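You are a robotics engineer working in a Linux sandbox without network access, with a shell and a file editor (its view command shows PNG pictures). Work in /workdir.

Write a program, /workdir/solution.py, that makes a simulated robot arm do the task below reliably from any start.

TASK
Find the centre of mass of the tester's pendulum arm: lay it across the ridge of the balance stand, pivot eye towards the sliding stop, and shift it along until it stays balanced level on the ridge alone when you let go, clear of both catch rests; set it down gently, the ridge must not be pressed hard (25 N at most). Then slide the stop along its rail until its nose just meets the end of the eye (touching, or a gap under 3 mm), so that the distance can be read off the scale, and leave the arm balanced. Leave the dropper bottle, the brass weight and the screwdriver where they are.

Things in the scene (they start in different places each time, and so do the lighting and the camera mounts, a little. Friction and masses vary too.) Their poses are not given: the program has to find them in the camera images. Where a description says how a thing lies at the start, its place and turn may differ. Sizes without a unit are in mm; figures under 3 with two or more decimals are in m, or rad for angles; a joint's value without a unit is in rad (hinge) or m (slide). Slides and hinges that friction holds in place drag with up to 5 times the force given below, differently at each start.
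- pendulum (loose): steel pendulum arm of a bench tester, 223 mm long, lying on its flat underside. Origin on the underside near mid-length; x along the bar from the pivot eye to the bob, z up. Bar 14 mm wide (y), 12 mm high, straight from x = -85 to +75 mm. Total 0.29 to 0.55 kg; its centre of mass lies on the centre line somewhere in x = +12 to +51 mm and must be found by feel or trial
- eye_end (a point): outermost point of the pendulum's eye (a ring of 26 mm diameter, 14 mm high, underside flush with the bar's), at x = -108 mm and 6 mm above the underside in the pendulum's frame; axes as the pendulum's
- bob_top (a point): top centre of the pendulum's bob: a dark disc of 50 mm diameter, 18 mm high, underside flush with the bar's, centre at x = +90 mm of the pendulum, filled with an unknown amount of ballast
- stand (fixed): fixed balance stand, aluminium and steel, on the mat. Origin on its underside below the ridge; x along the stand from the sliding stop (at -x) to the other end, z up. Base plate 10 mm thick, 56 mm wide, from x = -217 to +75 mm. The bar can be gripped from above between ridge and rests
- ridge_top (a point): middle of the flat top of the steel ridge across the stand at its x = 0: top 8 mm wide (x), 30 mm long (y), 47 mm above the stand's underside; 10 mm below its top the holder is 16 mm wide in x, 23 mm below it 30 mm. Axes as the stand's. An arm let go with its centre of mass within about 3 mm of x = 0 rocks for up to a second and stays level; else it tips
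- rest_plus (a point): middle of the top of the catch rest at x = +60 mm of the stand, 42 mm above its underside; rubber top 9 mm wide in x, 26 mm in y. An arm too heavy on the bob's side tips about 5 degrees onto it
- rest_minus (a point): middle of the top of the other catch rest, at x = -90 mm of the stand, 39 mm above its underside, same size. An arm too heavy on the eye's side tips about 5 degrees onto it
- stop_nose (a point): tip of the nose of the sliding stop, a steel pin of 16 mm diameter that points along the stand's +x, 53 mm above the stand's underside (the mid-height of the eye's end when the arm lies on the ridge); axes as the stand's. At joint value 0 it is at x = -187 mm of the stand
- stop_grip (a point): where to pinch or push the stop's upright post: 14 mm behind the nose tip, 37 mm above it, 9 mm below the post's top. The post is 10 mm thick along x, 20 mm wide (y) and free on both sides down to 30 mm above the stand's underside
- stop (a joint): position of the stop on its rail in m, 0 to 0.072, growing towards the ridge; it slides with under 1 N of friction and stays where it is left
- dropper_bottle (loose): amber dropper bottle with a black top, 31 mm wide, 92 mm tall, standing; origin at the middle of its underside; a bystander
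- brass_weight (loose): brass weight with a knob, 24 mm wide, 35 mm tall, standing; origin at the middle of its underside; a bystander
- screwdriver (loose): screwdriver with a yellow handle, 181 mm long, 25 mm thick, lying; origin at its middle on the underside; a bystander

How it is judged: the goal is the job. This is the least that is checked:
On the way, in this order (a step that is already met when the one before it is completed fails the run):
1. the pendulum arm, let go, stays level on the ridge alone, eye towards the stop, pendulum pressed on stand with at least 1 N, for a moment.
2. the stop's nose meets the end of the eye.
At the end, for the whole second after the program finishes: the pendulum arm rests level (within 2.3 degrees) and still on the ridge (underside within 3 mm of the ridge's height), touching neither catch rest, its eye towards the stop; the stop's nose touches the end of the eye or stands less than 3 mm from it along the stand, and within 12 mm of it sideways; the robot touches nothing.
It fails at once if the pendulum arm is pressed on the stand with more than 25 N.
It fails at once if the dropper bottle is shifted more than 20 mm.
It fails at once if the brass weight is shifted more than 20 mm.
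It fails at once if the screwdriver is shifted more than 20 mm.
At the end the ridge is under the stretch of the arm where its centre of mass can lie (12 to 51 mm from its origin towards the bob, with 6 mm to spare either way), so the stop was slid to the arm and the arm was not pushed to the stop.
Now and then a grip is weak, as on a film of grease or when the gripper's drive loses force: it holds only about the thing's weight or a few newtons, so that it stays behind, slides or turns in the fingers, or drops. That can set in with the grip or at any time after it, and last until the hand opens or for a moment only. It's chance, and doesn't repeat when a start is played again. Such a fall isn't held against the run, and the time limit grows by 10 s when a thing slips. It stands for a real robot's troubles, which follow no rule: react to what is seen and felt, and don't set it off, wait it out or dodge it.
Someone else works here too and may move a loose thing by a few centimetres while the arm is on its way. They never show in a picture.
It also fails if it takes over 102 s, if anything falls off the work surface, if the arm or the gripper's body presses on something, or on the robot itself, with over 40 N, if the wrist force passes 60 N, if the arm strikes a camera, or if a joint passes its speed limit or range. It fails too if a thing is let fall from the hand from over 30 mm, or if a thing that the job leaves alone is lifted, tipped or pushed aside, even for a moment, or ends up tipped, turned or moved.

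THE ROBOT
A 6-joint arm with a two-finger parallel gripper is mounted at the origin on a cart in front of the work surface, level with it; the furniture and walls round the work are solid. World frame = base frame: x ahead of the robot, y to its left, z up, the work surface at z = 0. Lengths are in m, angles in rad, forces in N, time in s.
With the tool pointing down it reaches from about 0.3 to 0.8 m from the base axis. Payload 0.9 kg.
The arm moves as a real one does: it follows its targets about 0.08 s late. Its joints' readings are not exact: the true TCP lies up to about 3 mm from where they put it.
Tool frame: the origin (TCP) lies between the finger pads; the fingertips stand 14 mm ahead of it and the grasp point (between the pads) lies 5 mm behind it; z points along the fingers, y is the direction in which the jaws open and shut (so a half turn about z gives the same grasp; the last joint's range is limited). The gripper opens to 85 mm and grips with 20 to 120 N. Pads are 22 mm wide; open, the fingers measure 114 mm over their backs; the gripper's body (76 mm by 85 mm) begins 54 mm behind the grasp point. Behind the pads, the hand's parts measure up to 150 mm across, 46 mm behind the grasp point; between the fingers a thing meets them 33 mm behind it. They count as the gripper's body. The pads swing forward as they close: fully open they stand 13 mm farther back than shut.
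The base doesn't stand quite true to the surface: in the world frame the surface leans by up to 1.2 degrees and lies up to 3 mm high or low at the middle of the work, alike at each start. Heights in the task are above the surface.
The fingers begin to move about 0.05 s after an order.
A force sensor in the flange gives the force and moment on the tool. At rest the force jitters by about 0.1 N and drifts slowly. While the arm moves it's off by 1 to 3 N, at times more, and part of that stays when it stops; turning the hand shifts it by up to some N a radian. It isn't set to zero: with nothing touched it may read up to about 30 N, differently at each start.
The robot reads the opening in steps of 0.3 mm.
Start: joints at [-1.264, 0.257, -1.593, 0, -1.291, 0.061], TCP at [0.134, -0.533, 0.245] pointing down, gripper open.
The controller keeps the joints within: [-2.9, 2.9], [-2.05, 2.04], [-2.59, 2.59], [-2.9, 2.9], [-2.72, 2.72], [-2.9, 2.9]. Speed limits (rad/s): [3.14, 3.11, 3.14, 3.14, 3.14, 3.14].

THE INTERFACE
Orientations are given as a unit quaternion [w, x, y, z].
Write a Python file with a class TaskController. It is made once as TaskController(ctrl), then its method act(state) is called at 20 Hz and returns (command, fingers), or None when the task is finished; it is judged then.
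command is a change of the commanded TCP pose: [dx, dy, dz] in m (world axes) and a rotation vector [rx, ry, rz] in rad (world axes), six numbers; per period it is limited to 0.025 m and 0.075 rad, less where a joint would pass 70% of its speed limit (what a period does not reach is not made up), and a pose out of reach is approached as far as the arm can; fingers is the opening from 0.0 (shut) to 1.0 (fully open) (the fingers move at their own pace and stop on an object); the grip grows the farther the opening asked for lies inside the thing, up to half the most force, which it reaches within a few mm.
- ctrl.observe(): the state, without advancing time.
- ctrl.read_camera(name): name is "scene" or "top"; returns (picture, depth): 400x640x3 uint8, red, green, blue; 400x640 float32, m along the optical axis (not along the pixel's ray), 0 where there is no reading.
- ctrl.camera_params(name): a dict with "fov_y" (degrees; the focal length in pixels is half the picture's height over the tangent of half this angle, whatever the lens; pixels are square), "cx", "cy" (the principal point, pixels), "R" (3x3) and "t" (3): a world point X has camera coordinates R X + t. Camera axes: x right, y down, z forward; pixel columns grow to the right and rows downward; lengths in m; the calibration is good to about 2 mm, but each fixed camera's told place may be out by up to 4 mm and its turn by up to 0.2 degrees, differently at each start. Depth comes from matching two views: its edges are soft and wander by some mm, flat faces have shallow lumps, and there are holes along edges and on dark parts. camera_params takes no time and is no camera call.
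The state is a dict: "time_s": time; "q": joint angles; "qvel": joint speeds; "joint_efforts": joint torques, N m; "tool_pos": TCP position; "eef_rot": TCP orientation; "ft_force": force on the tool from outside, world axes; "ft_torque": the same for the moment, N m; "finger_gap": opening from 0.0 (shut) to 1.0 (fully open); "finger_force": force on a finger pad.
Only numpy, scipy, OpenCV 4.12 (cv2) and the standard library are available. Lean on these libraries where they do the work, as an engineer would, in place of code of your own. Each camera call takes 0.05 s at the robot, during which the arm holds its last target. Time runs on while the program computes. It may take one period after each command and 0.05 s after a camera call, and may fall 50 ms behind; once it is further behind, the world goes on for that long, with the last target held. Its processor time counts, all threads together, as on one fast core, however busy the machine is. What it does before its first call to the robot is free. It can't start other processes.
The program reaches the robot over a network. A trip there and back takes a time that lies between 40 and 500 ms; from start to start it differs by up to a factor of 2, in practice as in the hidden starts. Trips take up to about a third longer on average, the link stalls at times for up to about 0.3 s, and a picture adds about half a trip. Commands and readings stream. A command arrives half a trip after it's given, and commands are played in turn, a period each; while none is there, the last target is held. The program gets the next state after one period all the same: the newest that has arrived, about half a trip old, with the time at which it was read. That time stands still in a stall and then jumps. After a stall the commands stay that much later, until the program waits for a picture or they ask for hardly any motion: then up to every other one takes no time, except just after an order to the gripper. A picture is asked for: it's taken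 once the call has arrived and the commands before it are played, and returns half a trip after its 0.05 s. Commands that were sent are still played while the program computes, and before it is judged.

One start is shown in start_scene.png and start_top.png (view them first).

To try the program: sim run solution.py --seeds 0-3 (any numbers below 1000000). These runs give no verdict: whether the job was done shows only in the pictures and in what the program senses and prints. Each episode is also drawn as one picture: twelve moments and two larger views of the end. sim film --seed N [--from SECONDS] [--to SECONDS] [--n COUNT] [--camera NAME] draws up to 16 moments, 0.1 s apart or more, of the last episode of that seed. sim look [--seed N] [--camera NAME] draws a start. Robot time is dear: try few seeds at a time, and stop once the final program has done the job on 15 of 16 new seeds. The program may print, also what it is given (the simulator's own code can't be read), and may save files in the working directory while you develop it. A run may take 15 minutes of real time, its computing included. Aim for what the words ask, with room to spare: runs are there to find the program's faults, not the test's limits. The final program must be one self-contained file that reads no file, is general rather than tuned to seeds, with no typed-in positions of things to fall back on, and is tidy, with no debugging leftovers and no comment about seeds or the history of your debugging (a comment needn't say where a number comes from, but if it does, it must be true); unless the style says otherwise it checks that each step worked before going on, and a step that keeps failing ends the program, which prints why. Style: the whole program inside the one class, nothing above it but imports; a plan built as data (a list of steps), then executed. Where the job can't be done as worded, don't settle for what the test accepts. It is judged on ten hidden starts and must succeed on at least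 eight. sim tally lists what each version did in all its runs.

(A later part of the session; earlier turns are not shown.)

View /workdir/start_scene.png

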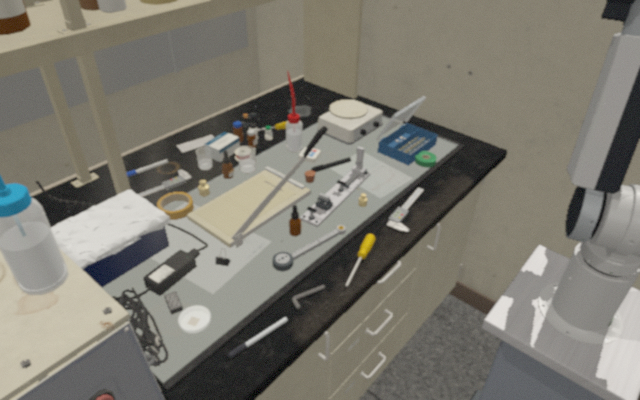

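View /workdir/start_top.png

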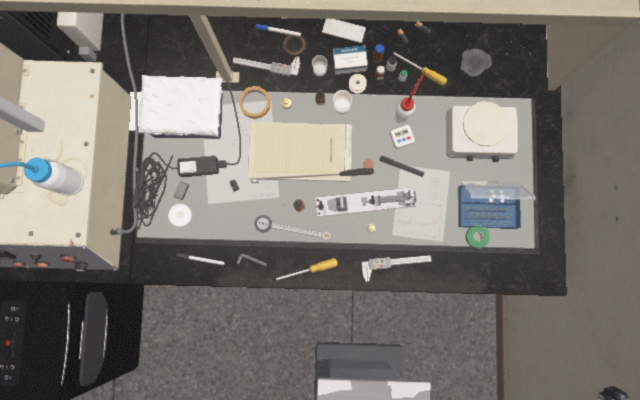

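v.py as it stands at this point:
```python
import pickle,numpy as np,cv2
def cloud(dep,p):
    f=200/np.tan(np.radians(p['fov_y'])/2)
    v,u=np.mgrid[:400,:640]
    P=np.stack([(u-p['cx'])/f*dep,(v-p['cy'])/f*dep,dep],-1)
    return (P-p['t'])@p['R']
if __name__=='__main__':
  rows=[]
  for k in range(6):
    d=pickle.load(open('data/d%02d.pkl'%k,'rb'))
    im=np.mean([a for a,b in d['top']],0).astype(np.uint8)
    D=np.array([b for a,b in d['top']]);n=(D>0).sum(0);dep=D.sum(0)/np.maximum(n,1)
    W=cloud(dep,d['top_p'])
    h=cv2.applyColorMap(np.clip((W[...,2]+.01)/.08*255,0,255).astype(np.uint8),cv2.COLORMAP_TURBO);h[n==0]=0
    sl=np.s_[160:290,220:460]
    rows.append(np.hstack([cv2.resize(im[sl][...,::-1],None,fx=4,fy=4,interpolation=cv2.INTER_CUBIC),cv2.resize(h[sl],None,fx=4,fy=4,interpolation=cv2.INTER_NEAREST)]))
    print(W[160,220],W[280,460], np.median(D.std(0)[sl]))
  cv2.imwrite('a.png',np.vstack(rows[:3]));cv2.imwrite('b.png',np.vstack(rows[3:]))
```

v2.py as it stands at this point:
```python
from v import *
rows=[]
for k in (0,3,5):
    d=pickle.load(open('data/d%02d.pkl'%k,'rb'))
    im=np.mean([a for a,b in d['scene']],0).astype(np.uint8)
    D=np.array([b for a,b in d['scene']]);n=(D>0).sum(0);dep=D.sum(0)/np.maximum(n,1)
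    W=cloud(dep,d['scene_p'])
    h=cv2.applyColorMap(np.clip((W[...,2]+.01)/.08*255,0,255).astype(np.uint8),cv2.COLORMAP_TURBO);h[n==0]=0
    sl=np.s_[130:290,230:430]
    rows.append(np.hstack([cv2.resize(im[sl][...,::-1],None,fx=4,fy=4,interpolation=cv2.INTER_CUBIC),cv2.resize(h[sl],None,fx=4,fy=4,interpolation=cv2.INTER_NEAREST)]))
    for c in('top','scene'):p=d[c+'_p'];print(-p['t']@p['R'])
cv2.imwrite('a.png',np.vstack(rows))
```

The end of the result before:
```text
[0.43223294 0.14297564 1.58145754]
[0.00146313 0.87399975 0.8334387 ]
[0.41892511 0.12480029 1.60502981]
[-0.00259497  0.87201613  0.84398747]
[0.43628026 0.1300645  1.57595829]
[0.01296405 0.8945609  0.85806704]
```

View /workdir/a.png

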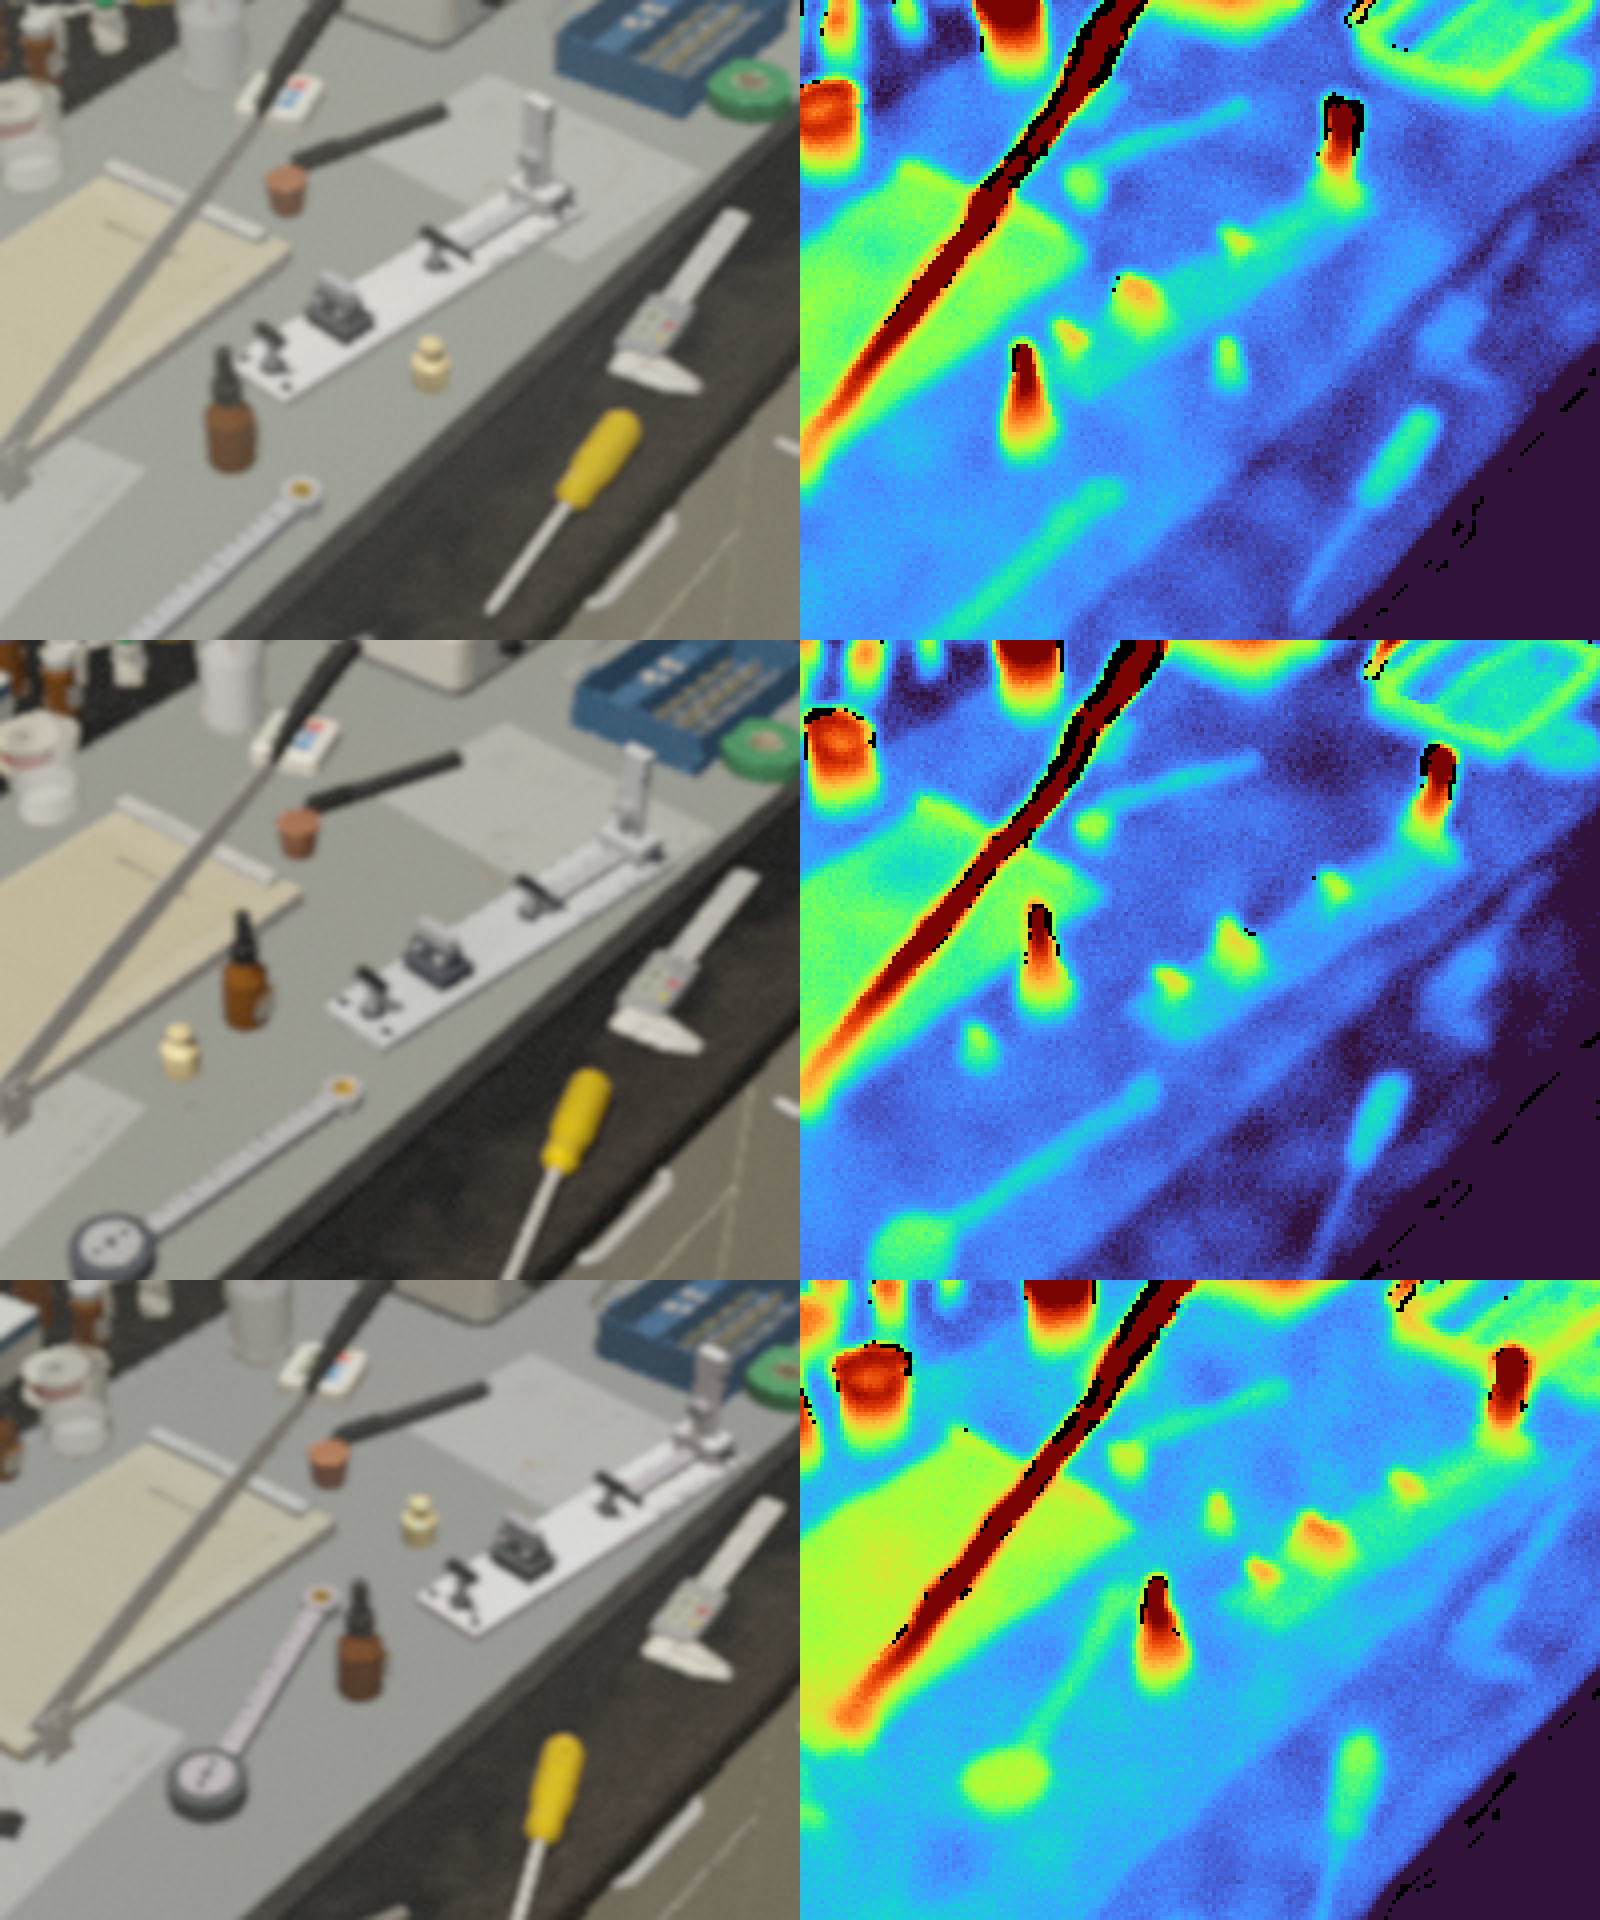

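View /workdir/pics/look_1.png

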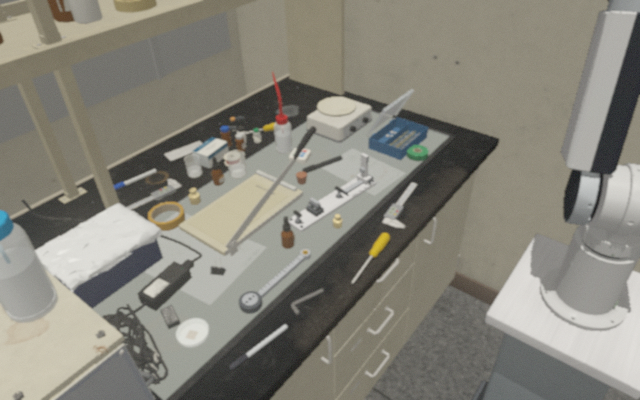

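```bash
cd /workdir; cat > per.py <<'E'
import pickle,numpy as np,cv2,time,sys,glob
from scipy import ndimage,optimize
from v import cloud
def proj(p,X):
    f=200/np.tan(np.radians(p['fov_y'])/2)
    c=X@p['R'].T+p['t']
    return c[...,:2]/c[...,2:]*f+[p['cx'],p['cy']]
def samp(im,p,X,interp=cv2.INTER_LINEAR):
    uv=proj(p,X).astype(np.float32)
    return cv2.remap(im,uv[...,0],uv[...,1],interp)
def load(f,c='top'):
    d=pickle.load(open(f,'rb'))
    im=np.mean([a for a,b in d[c]],0).astype(np.float32)
    D=np.array([b for a,b in d[c]]);n=(D>0).sum(0);dep=D.sum(0)/np.maximum(n,1)
    return im,dep,d[c+'_p']
G=.004
xs=np.arange(.25,.85,G);ys=np.arange(-.45,.6,G)
def hm(dep,p):
    z=cloud(dep,p)[...,2].astype(np.float32);z[dep==0]=0
    X,Y=np.meshgrid(xs,ys,indexing='ij')
    h=samp(cv2.GaussianBlur(z,(0,0),.7),p,np.stack([X,Y,X*0+.015],-1))
    return h
def tmpl(kind,a):
    r=np.arange(-44,45)*G
    X,Y=np.meshgrid(r,r,indexing='ij')
    x=(X*np.cos(a)+Y*np.sin(a))*1e3;y=(-X*np.sin(a)+Y*np.cos(a))*1e3
    box=lambda x0,x1,w:(x>x0)&(x<x1)&(abs(y)<w/2)
    if kind=='s':
        x-=70
        h=10.*box(-217,75,56)+25*box(-12,12,34)+22*box(55,65,26)+20*box(-95,-85,26)+40*box(-215,-190,26)
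        m=box(-230,90,90)
    else:
        h=np.maximum(np.maximum(10.*box(-95,75,14),10*(np.hypot(x+95,y)<13)),18*(np.hypot(x-90,y)<25))
        m=box(-120,90,56)|(np.hypot(x-90,y)<40)
    h=cv2.GaussianBlur(h.astype(np.float32),(0,0),1.2)
    h=(h-h[m].mean())*m
    return (h/np.linalg.norm(h)).astype(np.float32),m.astype(np.float32)
def coarse(h,kind):
    best=[]
    h=np.clip(h-np.median(h[50:110,60:200]),-.01,.06)
    for a in np.radians(np.arange(0,360,4)):
        t,m=tmpl(kind,a)
        f=lambda i,k:cv2.filter2D(i,-1,k)
        s=f(h,t)/np.sqrt(np.maximum(f(h*h,m)-f(h,m)**2/m.sum(),1e-4))
        i=np.unravel_index(s.argmax(),s.shape);best.append((s[i],xs[i[0]],ys[i[1]],a))
    best.sort(reverse=True)
    b=best[0];sec=[c for c in best if np.hypot(c[1]-b[1],c[2]-b[2])>.05 or np.cos(c[3]-b[3])<.8][0]
    return b,sec
def patch(im,p,pose,z,xr,yr,s=4):
    x,y=np.meshgrid(np.arange(*xr,1/s)*1e-3,np.arange(*yr,1/s)[::-1]*1e-3)
    c,n=np.cos(pose[2]),np.sin(pose[2])
    return samp(im,p,np.stack([pose[0]+c*x-n*y,pose[1]+n*x+c*y,x*0+z],-1),cv2.INTER_CUBIC)
if __name__=='__main__':
  rows=[]
  for f in sorted(glob.glob('data/d*.pkl')):
    im,dep,p=load(f);h=hm(dep,p);t=time.time()
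    s,s2=coarse(h,'s');b,b2=coarse(h,'p')
    print(np.round(s,3),np.round(s2,3),np.round(b,3),np.round(b2,3),time.time()-t)
    rows.append(np.hstack([patch(im,p,s[1:],.01,(-165,165),(-40,40),3),patch(im,p,b[1:],.014,(-125,125),(-40,40),3)]))
  cv2.imwrite('a.png',np.clip(np.vstack(rows),0,255)[...,::-1])
E
python3 per.py
```

View /workdir/a.png

```text
[0.909 0.642 0.054 1.466] [ 0.783  0.634 -0.006  4.608] [0.94  0.566 0.354 1.536] [0.833 0.554 0.534 4.887] 1.219153642654419
[0.909 0.63  0.002 1.606] [ 0.798  0.63  -0.058  4.747] [0.941 0.566 0.314 1.536] [0.779 0.546 0.49  4.957] 1.2361066341400146
[0.895 0.658 0.034 1.745] [0.728 0.65  0.098 4.747] [0.861 0.594 0.298 1.326] [0.809 0.55  0.446 5.515] 1.2405211925506592
[0.956 0.594 0.014 1.466] [ 0.827  0.586 -0.042  4.608] [0.896 0.582 0.306 1.536] [0.777 0.562 0.482 5.027] 1.262110948562622
[ 0.894  0.626 -0.062  1.536] [ 0.759  0.626 -0.118  4.677] [0.92  0.618 0.222 1.187] [0.802 0.59  0.374 5.445] 1.260885238647461
[ 0.937  0.582 -0.038  1.466] [ 0.754  0.574 -0.098  4.608] [0.928 0.638 0.242 1.885] [0.817 0.582 0.41  5.027] 1.2358553409576416
[ WARN:0@8.185] global loadsave.cpp:1063 imwrite_ Unsupported depth image for selected encoder is fallbacked to CV_8U.
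```

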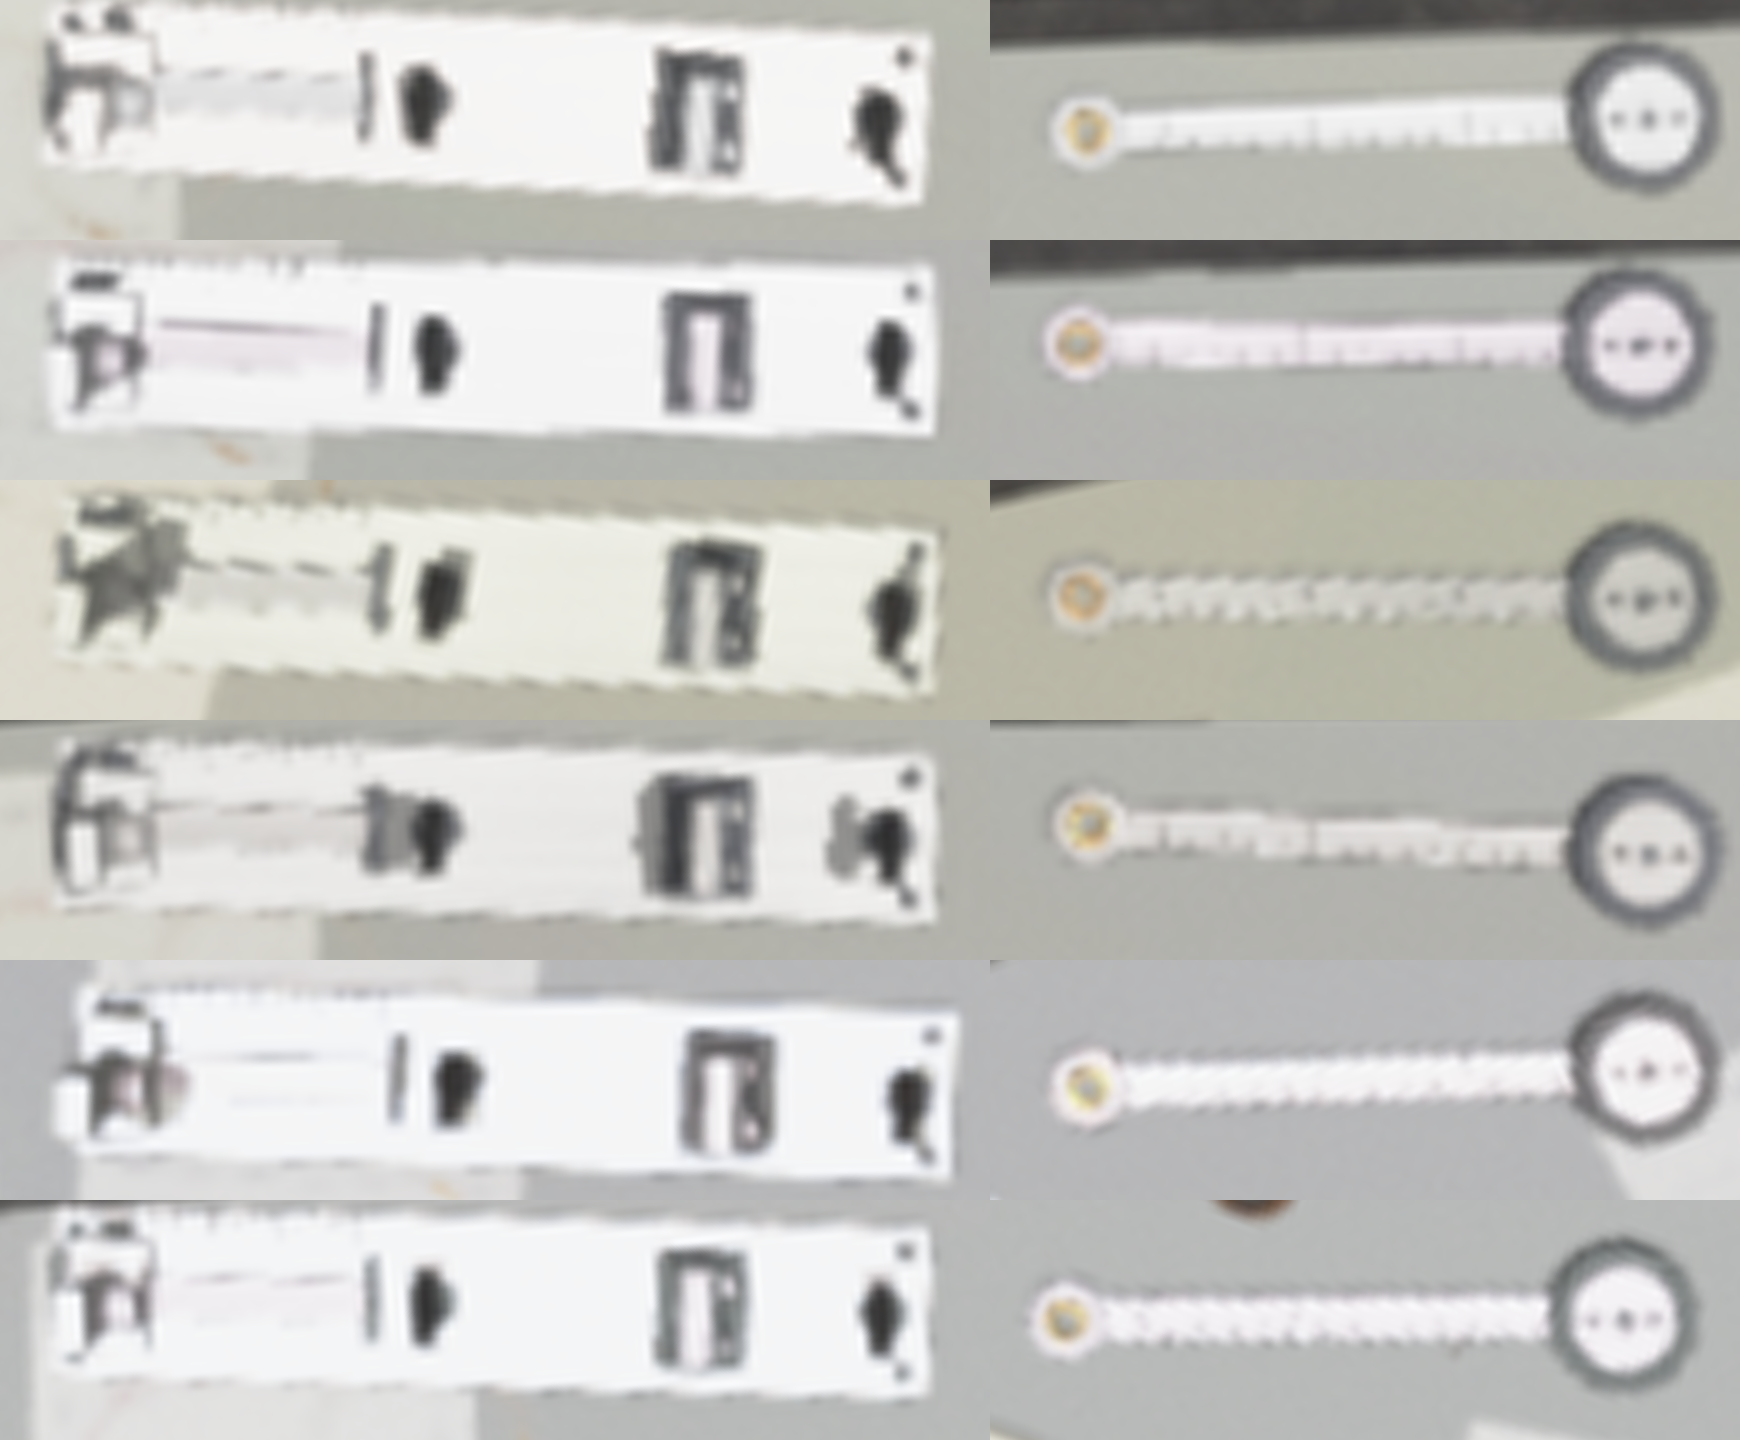

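```bash
cd /workdir; cat > v3.py <<'E'
from per import *
out=[]
for k in (2,4):
  for c in ('top','scene'):
    im,dep,p=load('data/d%02d.pkl'%k,c);W=cloud(dep,p)[dep>0]
    H=np.full((200,350),-.05);i=((1.0-W[:,0])/.004).astype(int);j=((.7-W[:,1])/.004).astype(int)
    ok=(i>=0)&(i<200)&(j>=0)&(j<350)&(W[:,2]<.9);np.maximum.at(H,(i[ok],j[ok]),W[ok,2])
    h=cv2.resize(cv2.applyColorMap(np.clip(H/.3*255,0,255).astype(np.uint8),cv2.COLORMAP_TURBO),None,fx=2.5,fy=2.5,interpolation=0)
    for x in np.arange(.3,1,.1):cv2.putText(h,'%.1f-'%x,(0,int((1-x)/.004*2.5)+4),0,.4,(255,255,255))
    for y in np.arange(-.6,.7,.1):cv2.putText(h,'|%.1f'%y,(int((.7-y)/.004*2.5),490),0,.4,(255,255,255))
    out.append(h)
    for y in np.arange(-.05,.35,.04):
        m=(abs(W[:,1]-y)<.02)&(W[:,0]>.68)&(W[:,0]<.8)&(W[:,2]>.06)&(W[:,2]<.5)
        if m.sum():print(c,round(y,2),np.percentile(W[m,0],[2,50,98]).round(3),np.percentile(W[m,2],[2,50,98]).round(3))
    W=cloud(dep,p)[dep>0];m=(W[:,0]>.55)&(W[:,0]<.72)&(W[:,1]>-.25)&(W[:,1]<.5);P=W[m]
    for it in range(5):
        A=np.c_[P[:,:2]-[.6,.1],np.ones(len(P))];co=np.linalg.lstsq(A,P[:,2],rcond=None)[0];P=P[abs(A@co-P[:,2])<[.02,.01,.006,.005,.005][it]]
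    print('plane',co)
cv2.imwrite('a.png',np.vstack([np.hstack(out[:2]),np.hstack(out[2:])]))
for k in range(6):
  for c in ('top','scene'):
    im,dep,p=load('data/d%02d.pkl'%k,c)
    W=cloud(dep,p)[dep>0];m=(W[:,0]>.55)&(W[:,0]<.72)&(W[:,1]>-.25)&(W[:,1]<.5);P=W[m]
    for it in range(5):
        A=np.c_[P[:,:2]-[.6,.1],np.ones(len(P))];co=np.linalg.lstsq(A,P[:,2],rcond=None)[0];P=P[abs(A@co-P[:,2])<[.02,.01,.006,.005,.005][it]]
    print(k,c,'plane',co.round(4))
E
python3 v3.py
```

View /workdir/a.png

```text
top 0.03 [0.707 0.716 0.749] [0.063 0.169 0.202]
top 0.07 [0.703 0.708 0.743] [0.068 0.174 0.2  ]
top 0.11 [0.705 0.713 0.735] [0.062 0.127 0.176]
top 0.15 [0.716 0.719 0.729] [0.06  0.069 0.086]
top 0.19 [0.716 0.722 0.728] [0.06  0.068 0.077]
top 0.23 [0.715 0.717 0.723] [0.061 0.068 0.078]
top 0.27 [0.713 0.714 0.716] [0.06  0.062 0.063]
plane [0.00577983 0.00918273 0.01026137]
scene -0.05 [0.763 0.776 0.787] [0.132 0.143 0.157]
scene -0.01 [0.732 0.744 0.795] [0.111 0.163 0.182]
scene 0.03 [0.712 0.722 0.794] [0.072 0.185 0.195]
scene 0.07 [0.712 0.722 0.774] [0.089 0.164 0.189]
scene 0.11 [0.724 0.734 0.778] [0.064 0.12  0.149]
scene 0.15 [0.721 0.732 0.771] [0.064 0.107 0.121]
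scene 0.19 [0.718 0.726 0.751] [0.063 0.097 0.111]
scene 0.23 [0.715 0.72  0.739] [0.064 0.084 0.098]
scene 0.27 [0.714 0.718 0.735] [0.061 0.072 0.086]
scene 0.31 [0.714 0.717 0.724] [0.06  0.063 0.067]
plane [0.01378376 0.00786211 0.00156015]
top 0.03 [0.707 0.712 0.728] [0.088 0.179 0.196]
top 0.07 [0.706 0.712 0.747] [0.062 0.162 0.194]
top 0.11 [0.711 0.719 0.74 ] [0.061 0.104 0.158]
top 0.15 [0.717 0.72  0.728] [0.061 0.069 0.084]
top 0.19 [0.716 0.719 0.727] [0.061 0.069 0.081]
top 0.23 [0.712 0.717 0.719] [0.06  0.063 0.068]
top 0.27 [0.709 0.709 0.712] [0.06  0.061 0.065]
plane [0.00207318 0.00483275 0.00536625]
scene -0.05 [0.775 0.785 0.795] [0.102 0.116 0.159]
scene -0.01 [0.736 0.755 0.795] [0.089 0.156 0.185]
scene 0.03 [0.712 0.725 0.773] [0.11  0.19  0.202]
scene 0.07 [0.711 0.719 0.787] [0.073 0.176 0.2  ]
scene 0.11 [0.718 0.731 0.745] [0.108 0.129 0.163]
scene 0.15 [0.721 0.728 0.764] [0.065 0.118 0.13 ]
scene 0.19 [0.714 0.722 0.759] [0.065 0.103 0.118]
scene 0.23 [0.713 0.721 0.747] [0.062 0.092 0.103]
scene 0.27 [0.713 0.717 0.736] [0.061 0.081 0.092]
scene 0.31 [0.713 0.715 0.731] [0.06  0.067 0.08 ]
plane [0.01020664 0.00194128 0.01065304]
0 top plane [0.0011 0.0054 0.0081]
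0 scene plane [0.0102 0.0089 0.0041]
1 top plane [-0.0035  0.0011  0.0081]
1 scene plane [0.0012 0.004  0.011 ]
2 top plane [0.0058 0.0092 0.0103]
2 scene plane [0.0138 0.0079 0.0016]
3 top plane [-0.0131  0.0068  0.017 ]
3 scene plane [-0.0105  0.0093  0.0014]
4 top plane [0.0021 0.0048 0.0054]
4 scene plane [0.0102 0.0019 0.0107]
5 top plane [-0.0018  0.0033  0.0041]
5 scene plane [-0.0054  0.0039  0.0096]
```

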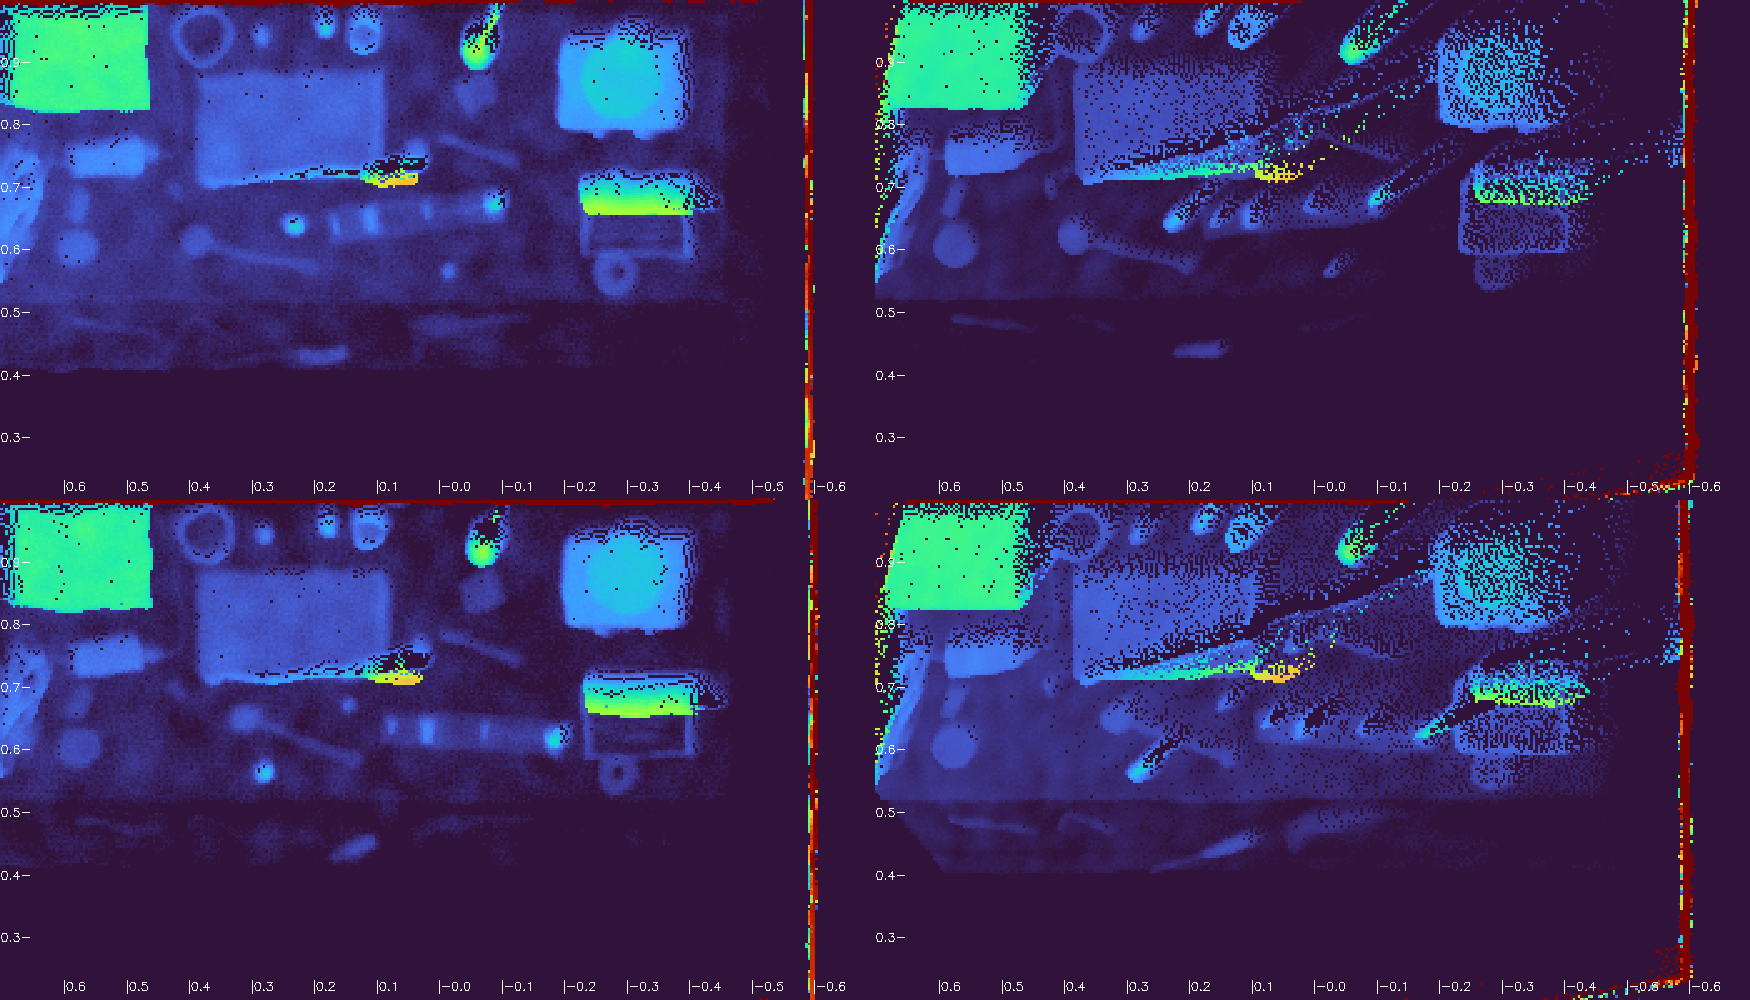

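```bash
cd /workdir; cat >> per.py <<'E'
E
cat > fine.py <<'E'
from per import *
def loc(pose,x,y,z):
    c,n=np.cos(pose[2]),np.sin(pose[2]);x,y,z=np.broadcast_arrays(x,y,z)
    return np.stack([pose[0]+c*x-n*y,pose[1]+n*x+c*y,z],-1)
def S(g,p,X):
    uv=proj(p,X);return ndimage.map_coordinates(g,[uv[...,1],uv[...,0]],order=3,prefilter=False,mode='nearest')
A=np.linspace(0,2*np.pi,48,endpoint=False)
def ring(c,r,z): return np.stack([c[0]+r*np.cos(A),c[1]+r*np.sin(A),A*0+z],-1)
Z=.007
if __name__=='__main__':
  rows=[]
  for f in sorted(glob.glob('data/d*.pkl'))[:6]:
    im,dep,p=load(f);h=hm(dep,p);g=im.mean(2);br=im[...,0]-im[...,2]
    s,_=coarse(h,'s');b,_=coarse(h,'p')
    c0=loc(b[1:],.09,0,0)[:2]
    r=optimize.minimize(lambda v:(S(g,p,ring(c0+v*1e-3,.0205,Z+.018))-S(g,p,ring(c0+v*1e-3,.0135,Z+.018))).mean(),[0,0],method='Nelder-Mead',options=dict(initial_simplex=[[0,0],[3,0],[0,3]]))
    bob=c0+r.x*1e-3
    c0=loc(b[1:],-.095,0,0)[:2]
    r2=optimize.minimize(lambda v:-(S(br,p,ring(c0+v*1e-3,.005,Z+.014))).mean(),[0,0],method='Nelder-Mead',options=dict(initial_simplex=[[0,0],[3,0],[0,3]]))
    eye=c0+r2.x*1e-3
    print(r.fun,r2.fun,np.linalg.norm(bob-eye),[round(S(g,p,ring(bob,q*1e-3,Z+.018)).mean()) for q in range(10,30,1)],[round(S(br,p,ring(eye,q*1e-3,Z+.014)).mean()) for q in range(0,15,1)])
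    s0=np.array([*loc(s[1:],.07,0,0)[:2],s[3]])
    xx=np.linspace(-.2,.07,60)
    def edge(v):
        q=[*loc(s0,0,v[0]*1e-3,0)[:2],s0[2]+v[1]*.01]
        return -sum((S(g,p,loc(q,xx,k*.0255,Z+.01))-S(g,p,loc(q,xx,k*.0305,Z+.01))).mean() for k in(1,-1))
    v=optimize.minimize(edge,[0,0],method='Nelder-Mead',options=dict(initial_simplex=[[0,0],[3,0],[0,3]])).x
    q=[*loc(s0,0,v[0]*1e-3,0)[:2],s0[2]+v[1]*.01]
    d=np.arange(-10,10,.1)*1e-3
    def prof(x,ys,z):return S(g,p,loc(q,x+d[:,None],np.array(ys)[None]*1e-3,Z+z)).mean(1)
    ys=[-11,-10,-9,-8,8,9,10,11];yr=np.arange(-12,13,1.)
    e=[d[prof(.06,ys,.042).argmin()],d[prof(-.09,ys,.039).argmin()],d[(prof(0,yr,.047)-.5*prof(.007,yr,.047)-.5*prof(-.007,yr,.047)).argmax()],d[(prof(.073,np.r_[-26:-22,14:17,22:27],.01)-prof(.077,np.r_[-26:-22,14:17,22:27],.01)).argmax()]]
    e=np.array(e);print('   ',(e*1e3).round(1),((e-e[:3].mean())*1e3).round(1),np.round(q,3))
    q=[*loc(q,e[:3].mean(),0,0)[:2],q[2]]
    a=np.hstack([patch(im,p,q,Z+.01,(-225,85),(-35,35),4),patch(im,p,q,Z+.042,(-105,75),(-35,35),4)])
    for x in(-217,75,0):a[:,(x+225)*4]=(255,0,0)
    for x in(-90,0,60):a[:,1240+(x+105)*4]=(255,0,0)
    a[[28,140,252]]=(255,0,0)
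    rows.append(a)
  cv2.imwrite('a.png',np.clip(np.vstack(rows),0,255)[...,::-1].astype(np.uint8))
E
python3 fine.py
```

View /workdir/a.png

```text
-93.2062759399414 -44.1090087890625 0.1849346244756758 [229, 229, 230, 228, 224, 215, 201, 183, 165, 149, 137, 131, 128, 130, 135, 143, 152, 162, 168, 172] [26, 27, 32, 38, 43, 44, 40, 32, 22, 13, 7, 4, 3, 3, 4]
    [-2.6 -2.4 -2.2 -1.3] [-0.2  0.   0.2  1.1] [0.646 0.124 1.423]
-90.7938232421875 -41.39501190185547 0.18512507785817725 [221, 222, 222, 221, 216, 206, 192, 174, 156, 142, 132, 126, 125, 127, 133, 141, 150, 158, 165, 169] [21, 23, 28, 34, 40, 41, 38, 31, 22, 14, 8, 5, 3, 3, 3]
    [1.3 2.5 1.6 1.4] [-0.5  0.7 -0.2 -0.4] [0.623 0.072 1.597]
-65.4678955078125 -48.958011627197266 0.18515418229073075 [191, 192, 191, 189, 184, 176, 165, 152, 140, 130, 124, 121, 121, 124, 130, 139, 149, 158, 166, 172] [32, 34, 38, 43, 47, 49, 47, 40, 32, 24, 18, 14, 13, 13, 14]
    [ 2.3  3.3  1.8 -9.3] [ -0.2   0.8  -0.7 -11.8] [0.647 0.103 1.706]
-80.37133026123047 -45.957027435302734 0.18542854910165588 [213, 213, 213, 211, 206, 197, 184, 169, 154, 141, 132, 127, 125, 126, 129, 136, 145, 154, 163, 169] [24, 26, 31, 38, 44, 46, 44, 37, 29, 21, 14, 10, 8, 6, 6]
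    [0.5 1.1 0.5 1.4] [-0.2  0.4 -0.2  0.7] [0.599 0.084 1.446]
-97.0981216430664 -38.00687026977539 0.1847237032743371 [239, 240, 239, 238, 233, 224, 210, 192, 173, 156, 143, 136, 134, 138, 146, 157, 169, 180, 188, 194] [19, 21, 26, 32, 37, 38, 34, 27, 19, 12, 7, 5, 3, 2, 1]
    [8.5 9.9 7.8 8.5] [-0.2  1.2 -0.9 -0.2] [0.631 0.008 1.506]
-92.99210357666016 -37.653194427490234 0.18471364892665512 [237, 237, 237, 236, 231, 223, 209, 191, 173, 157, 145, 138, 136, 137, 142, 151, 161, 170, 177, 183] [17, 19, 24, 31, 36, 38, 34, 26, 17, 10, 4, 1, 0, -1, -1]
    [-0.9  0.7 -0.8 -0.4] [-0.6  1.  -0.5 -0.1] [0.585 0.032 1.436]
```

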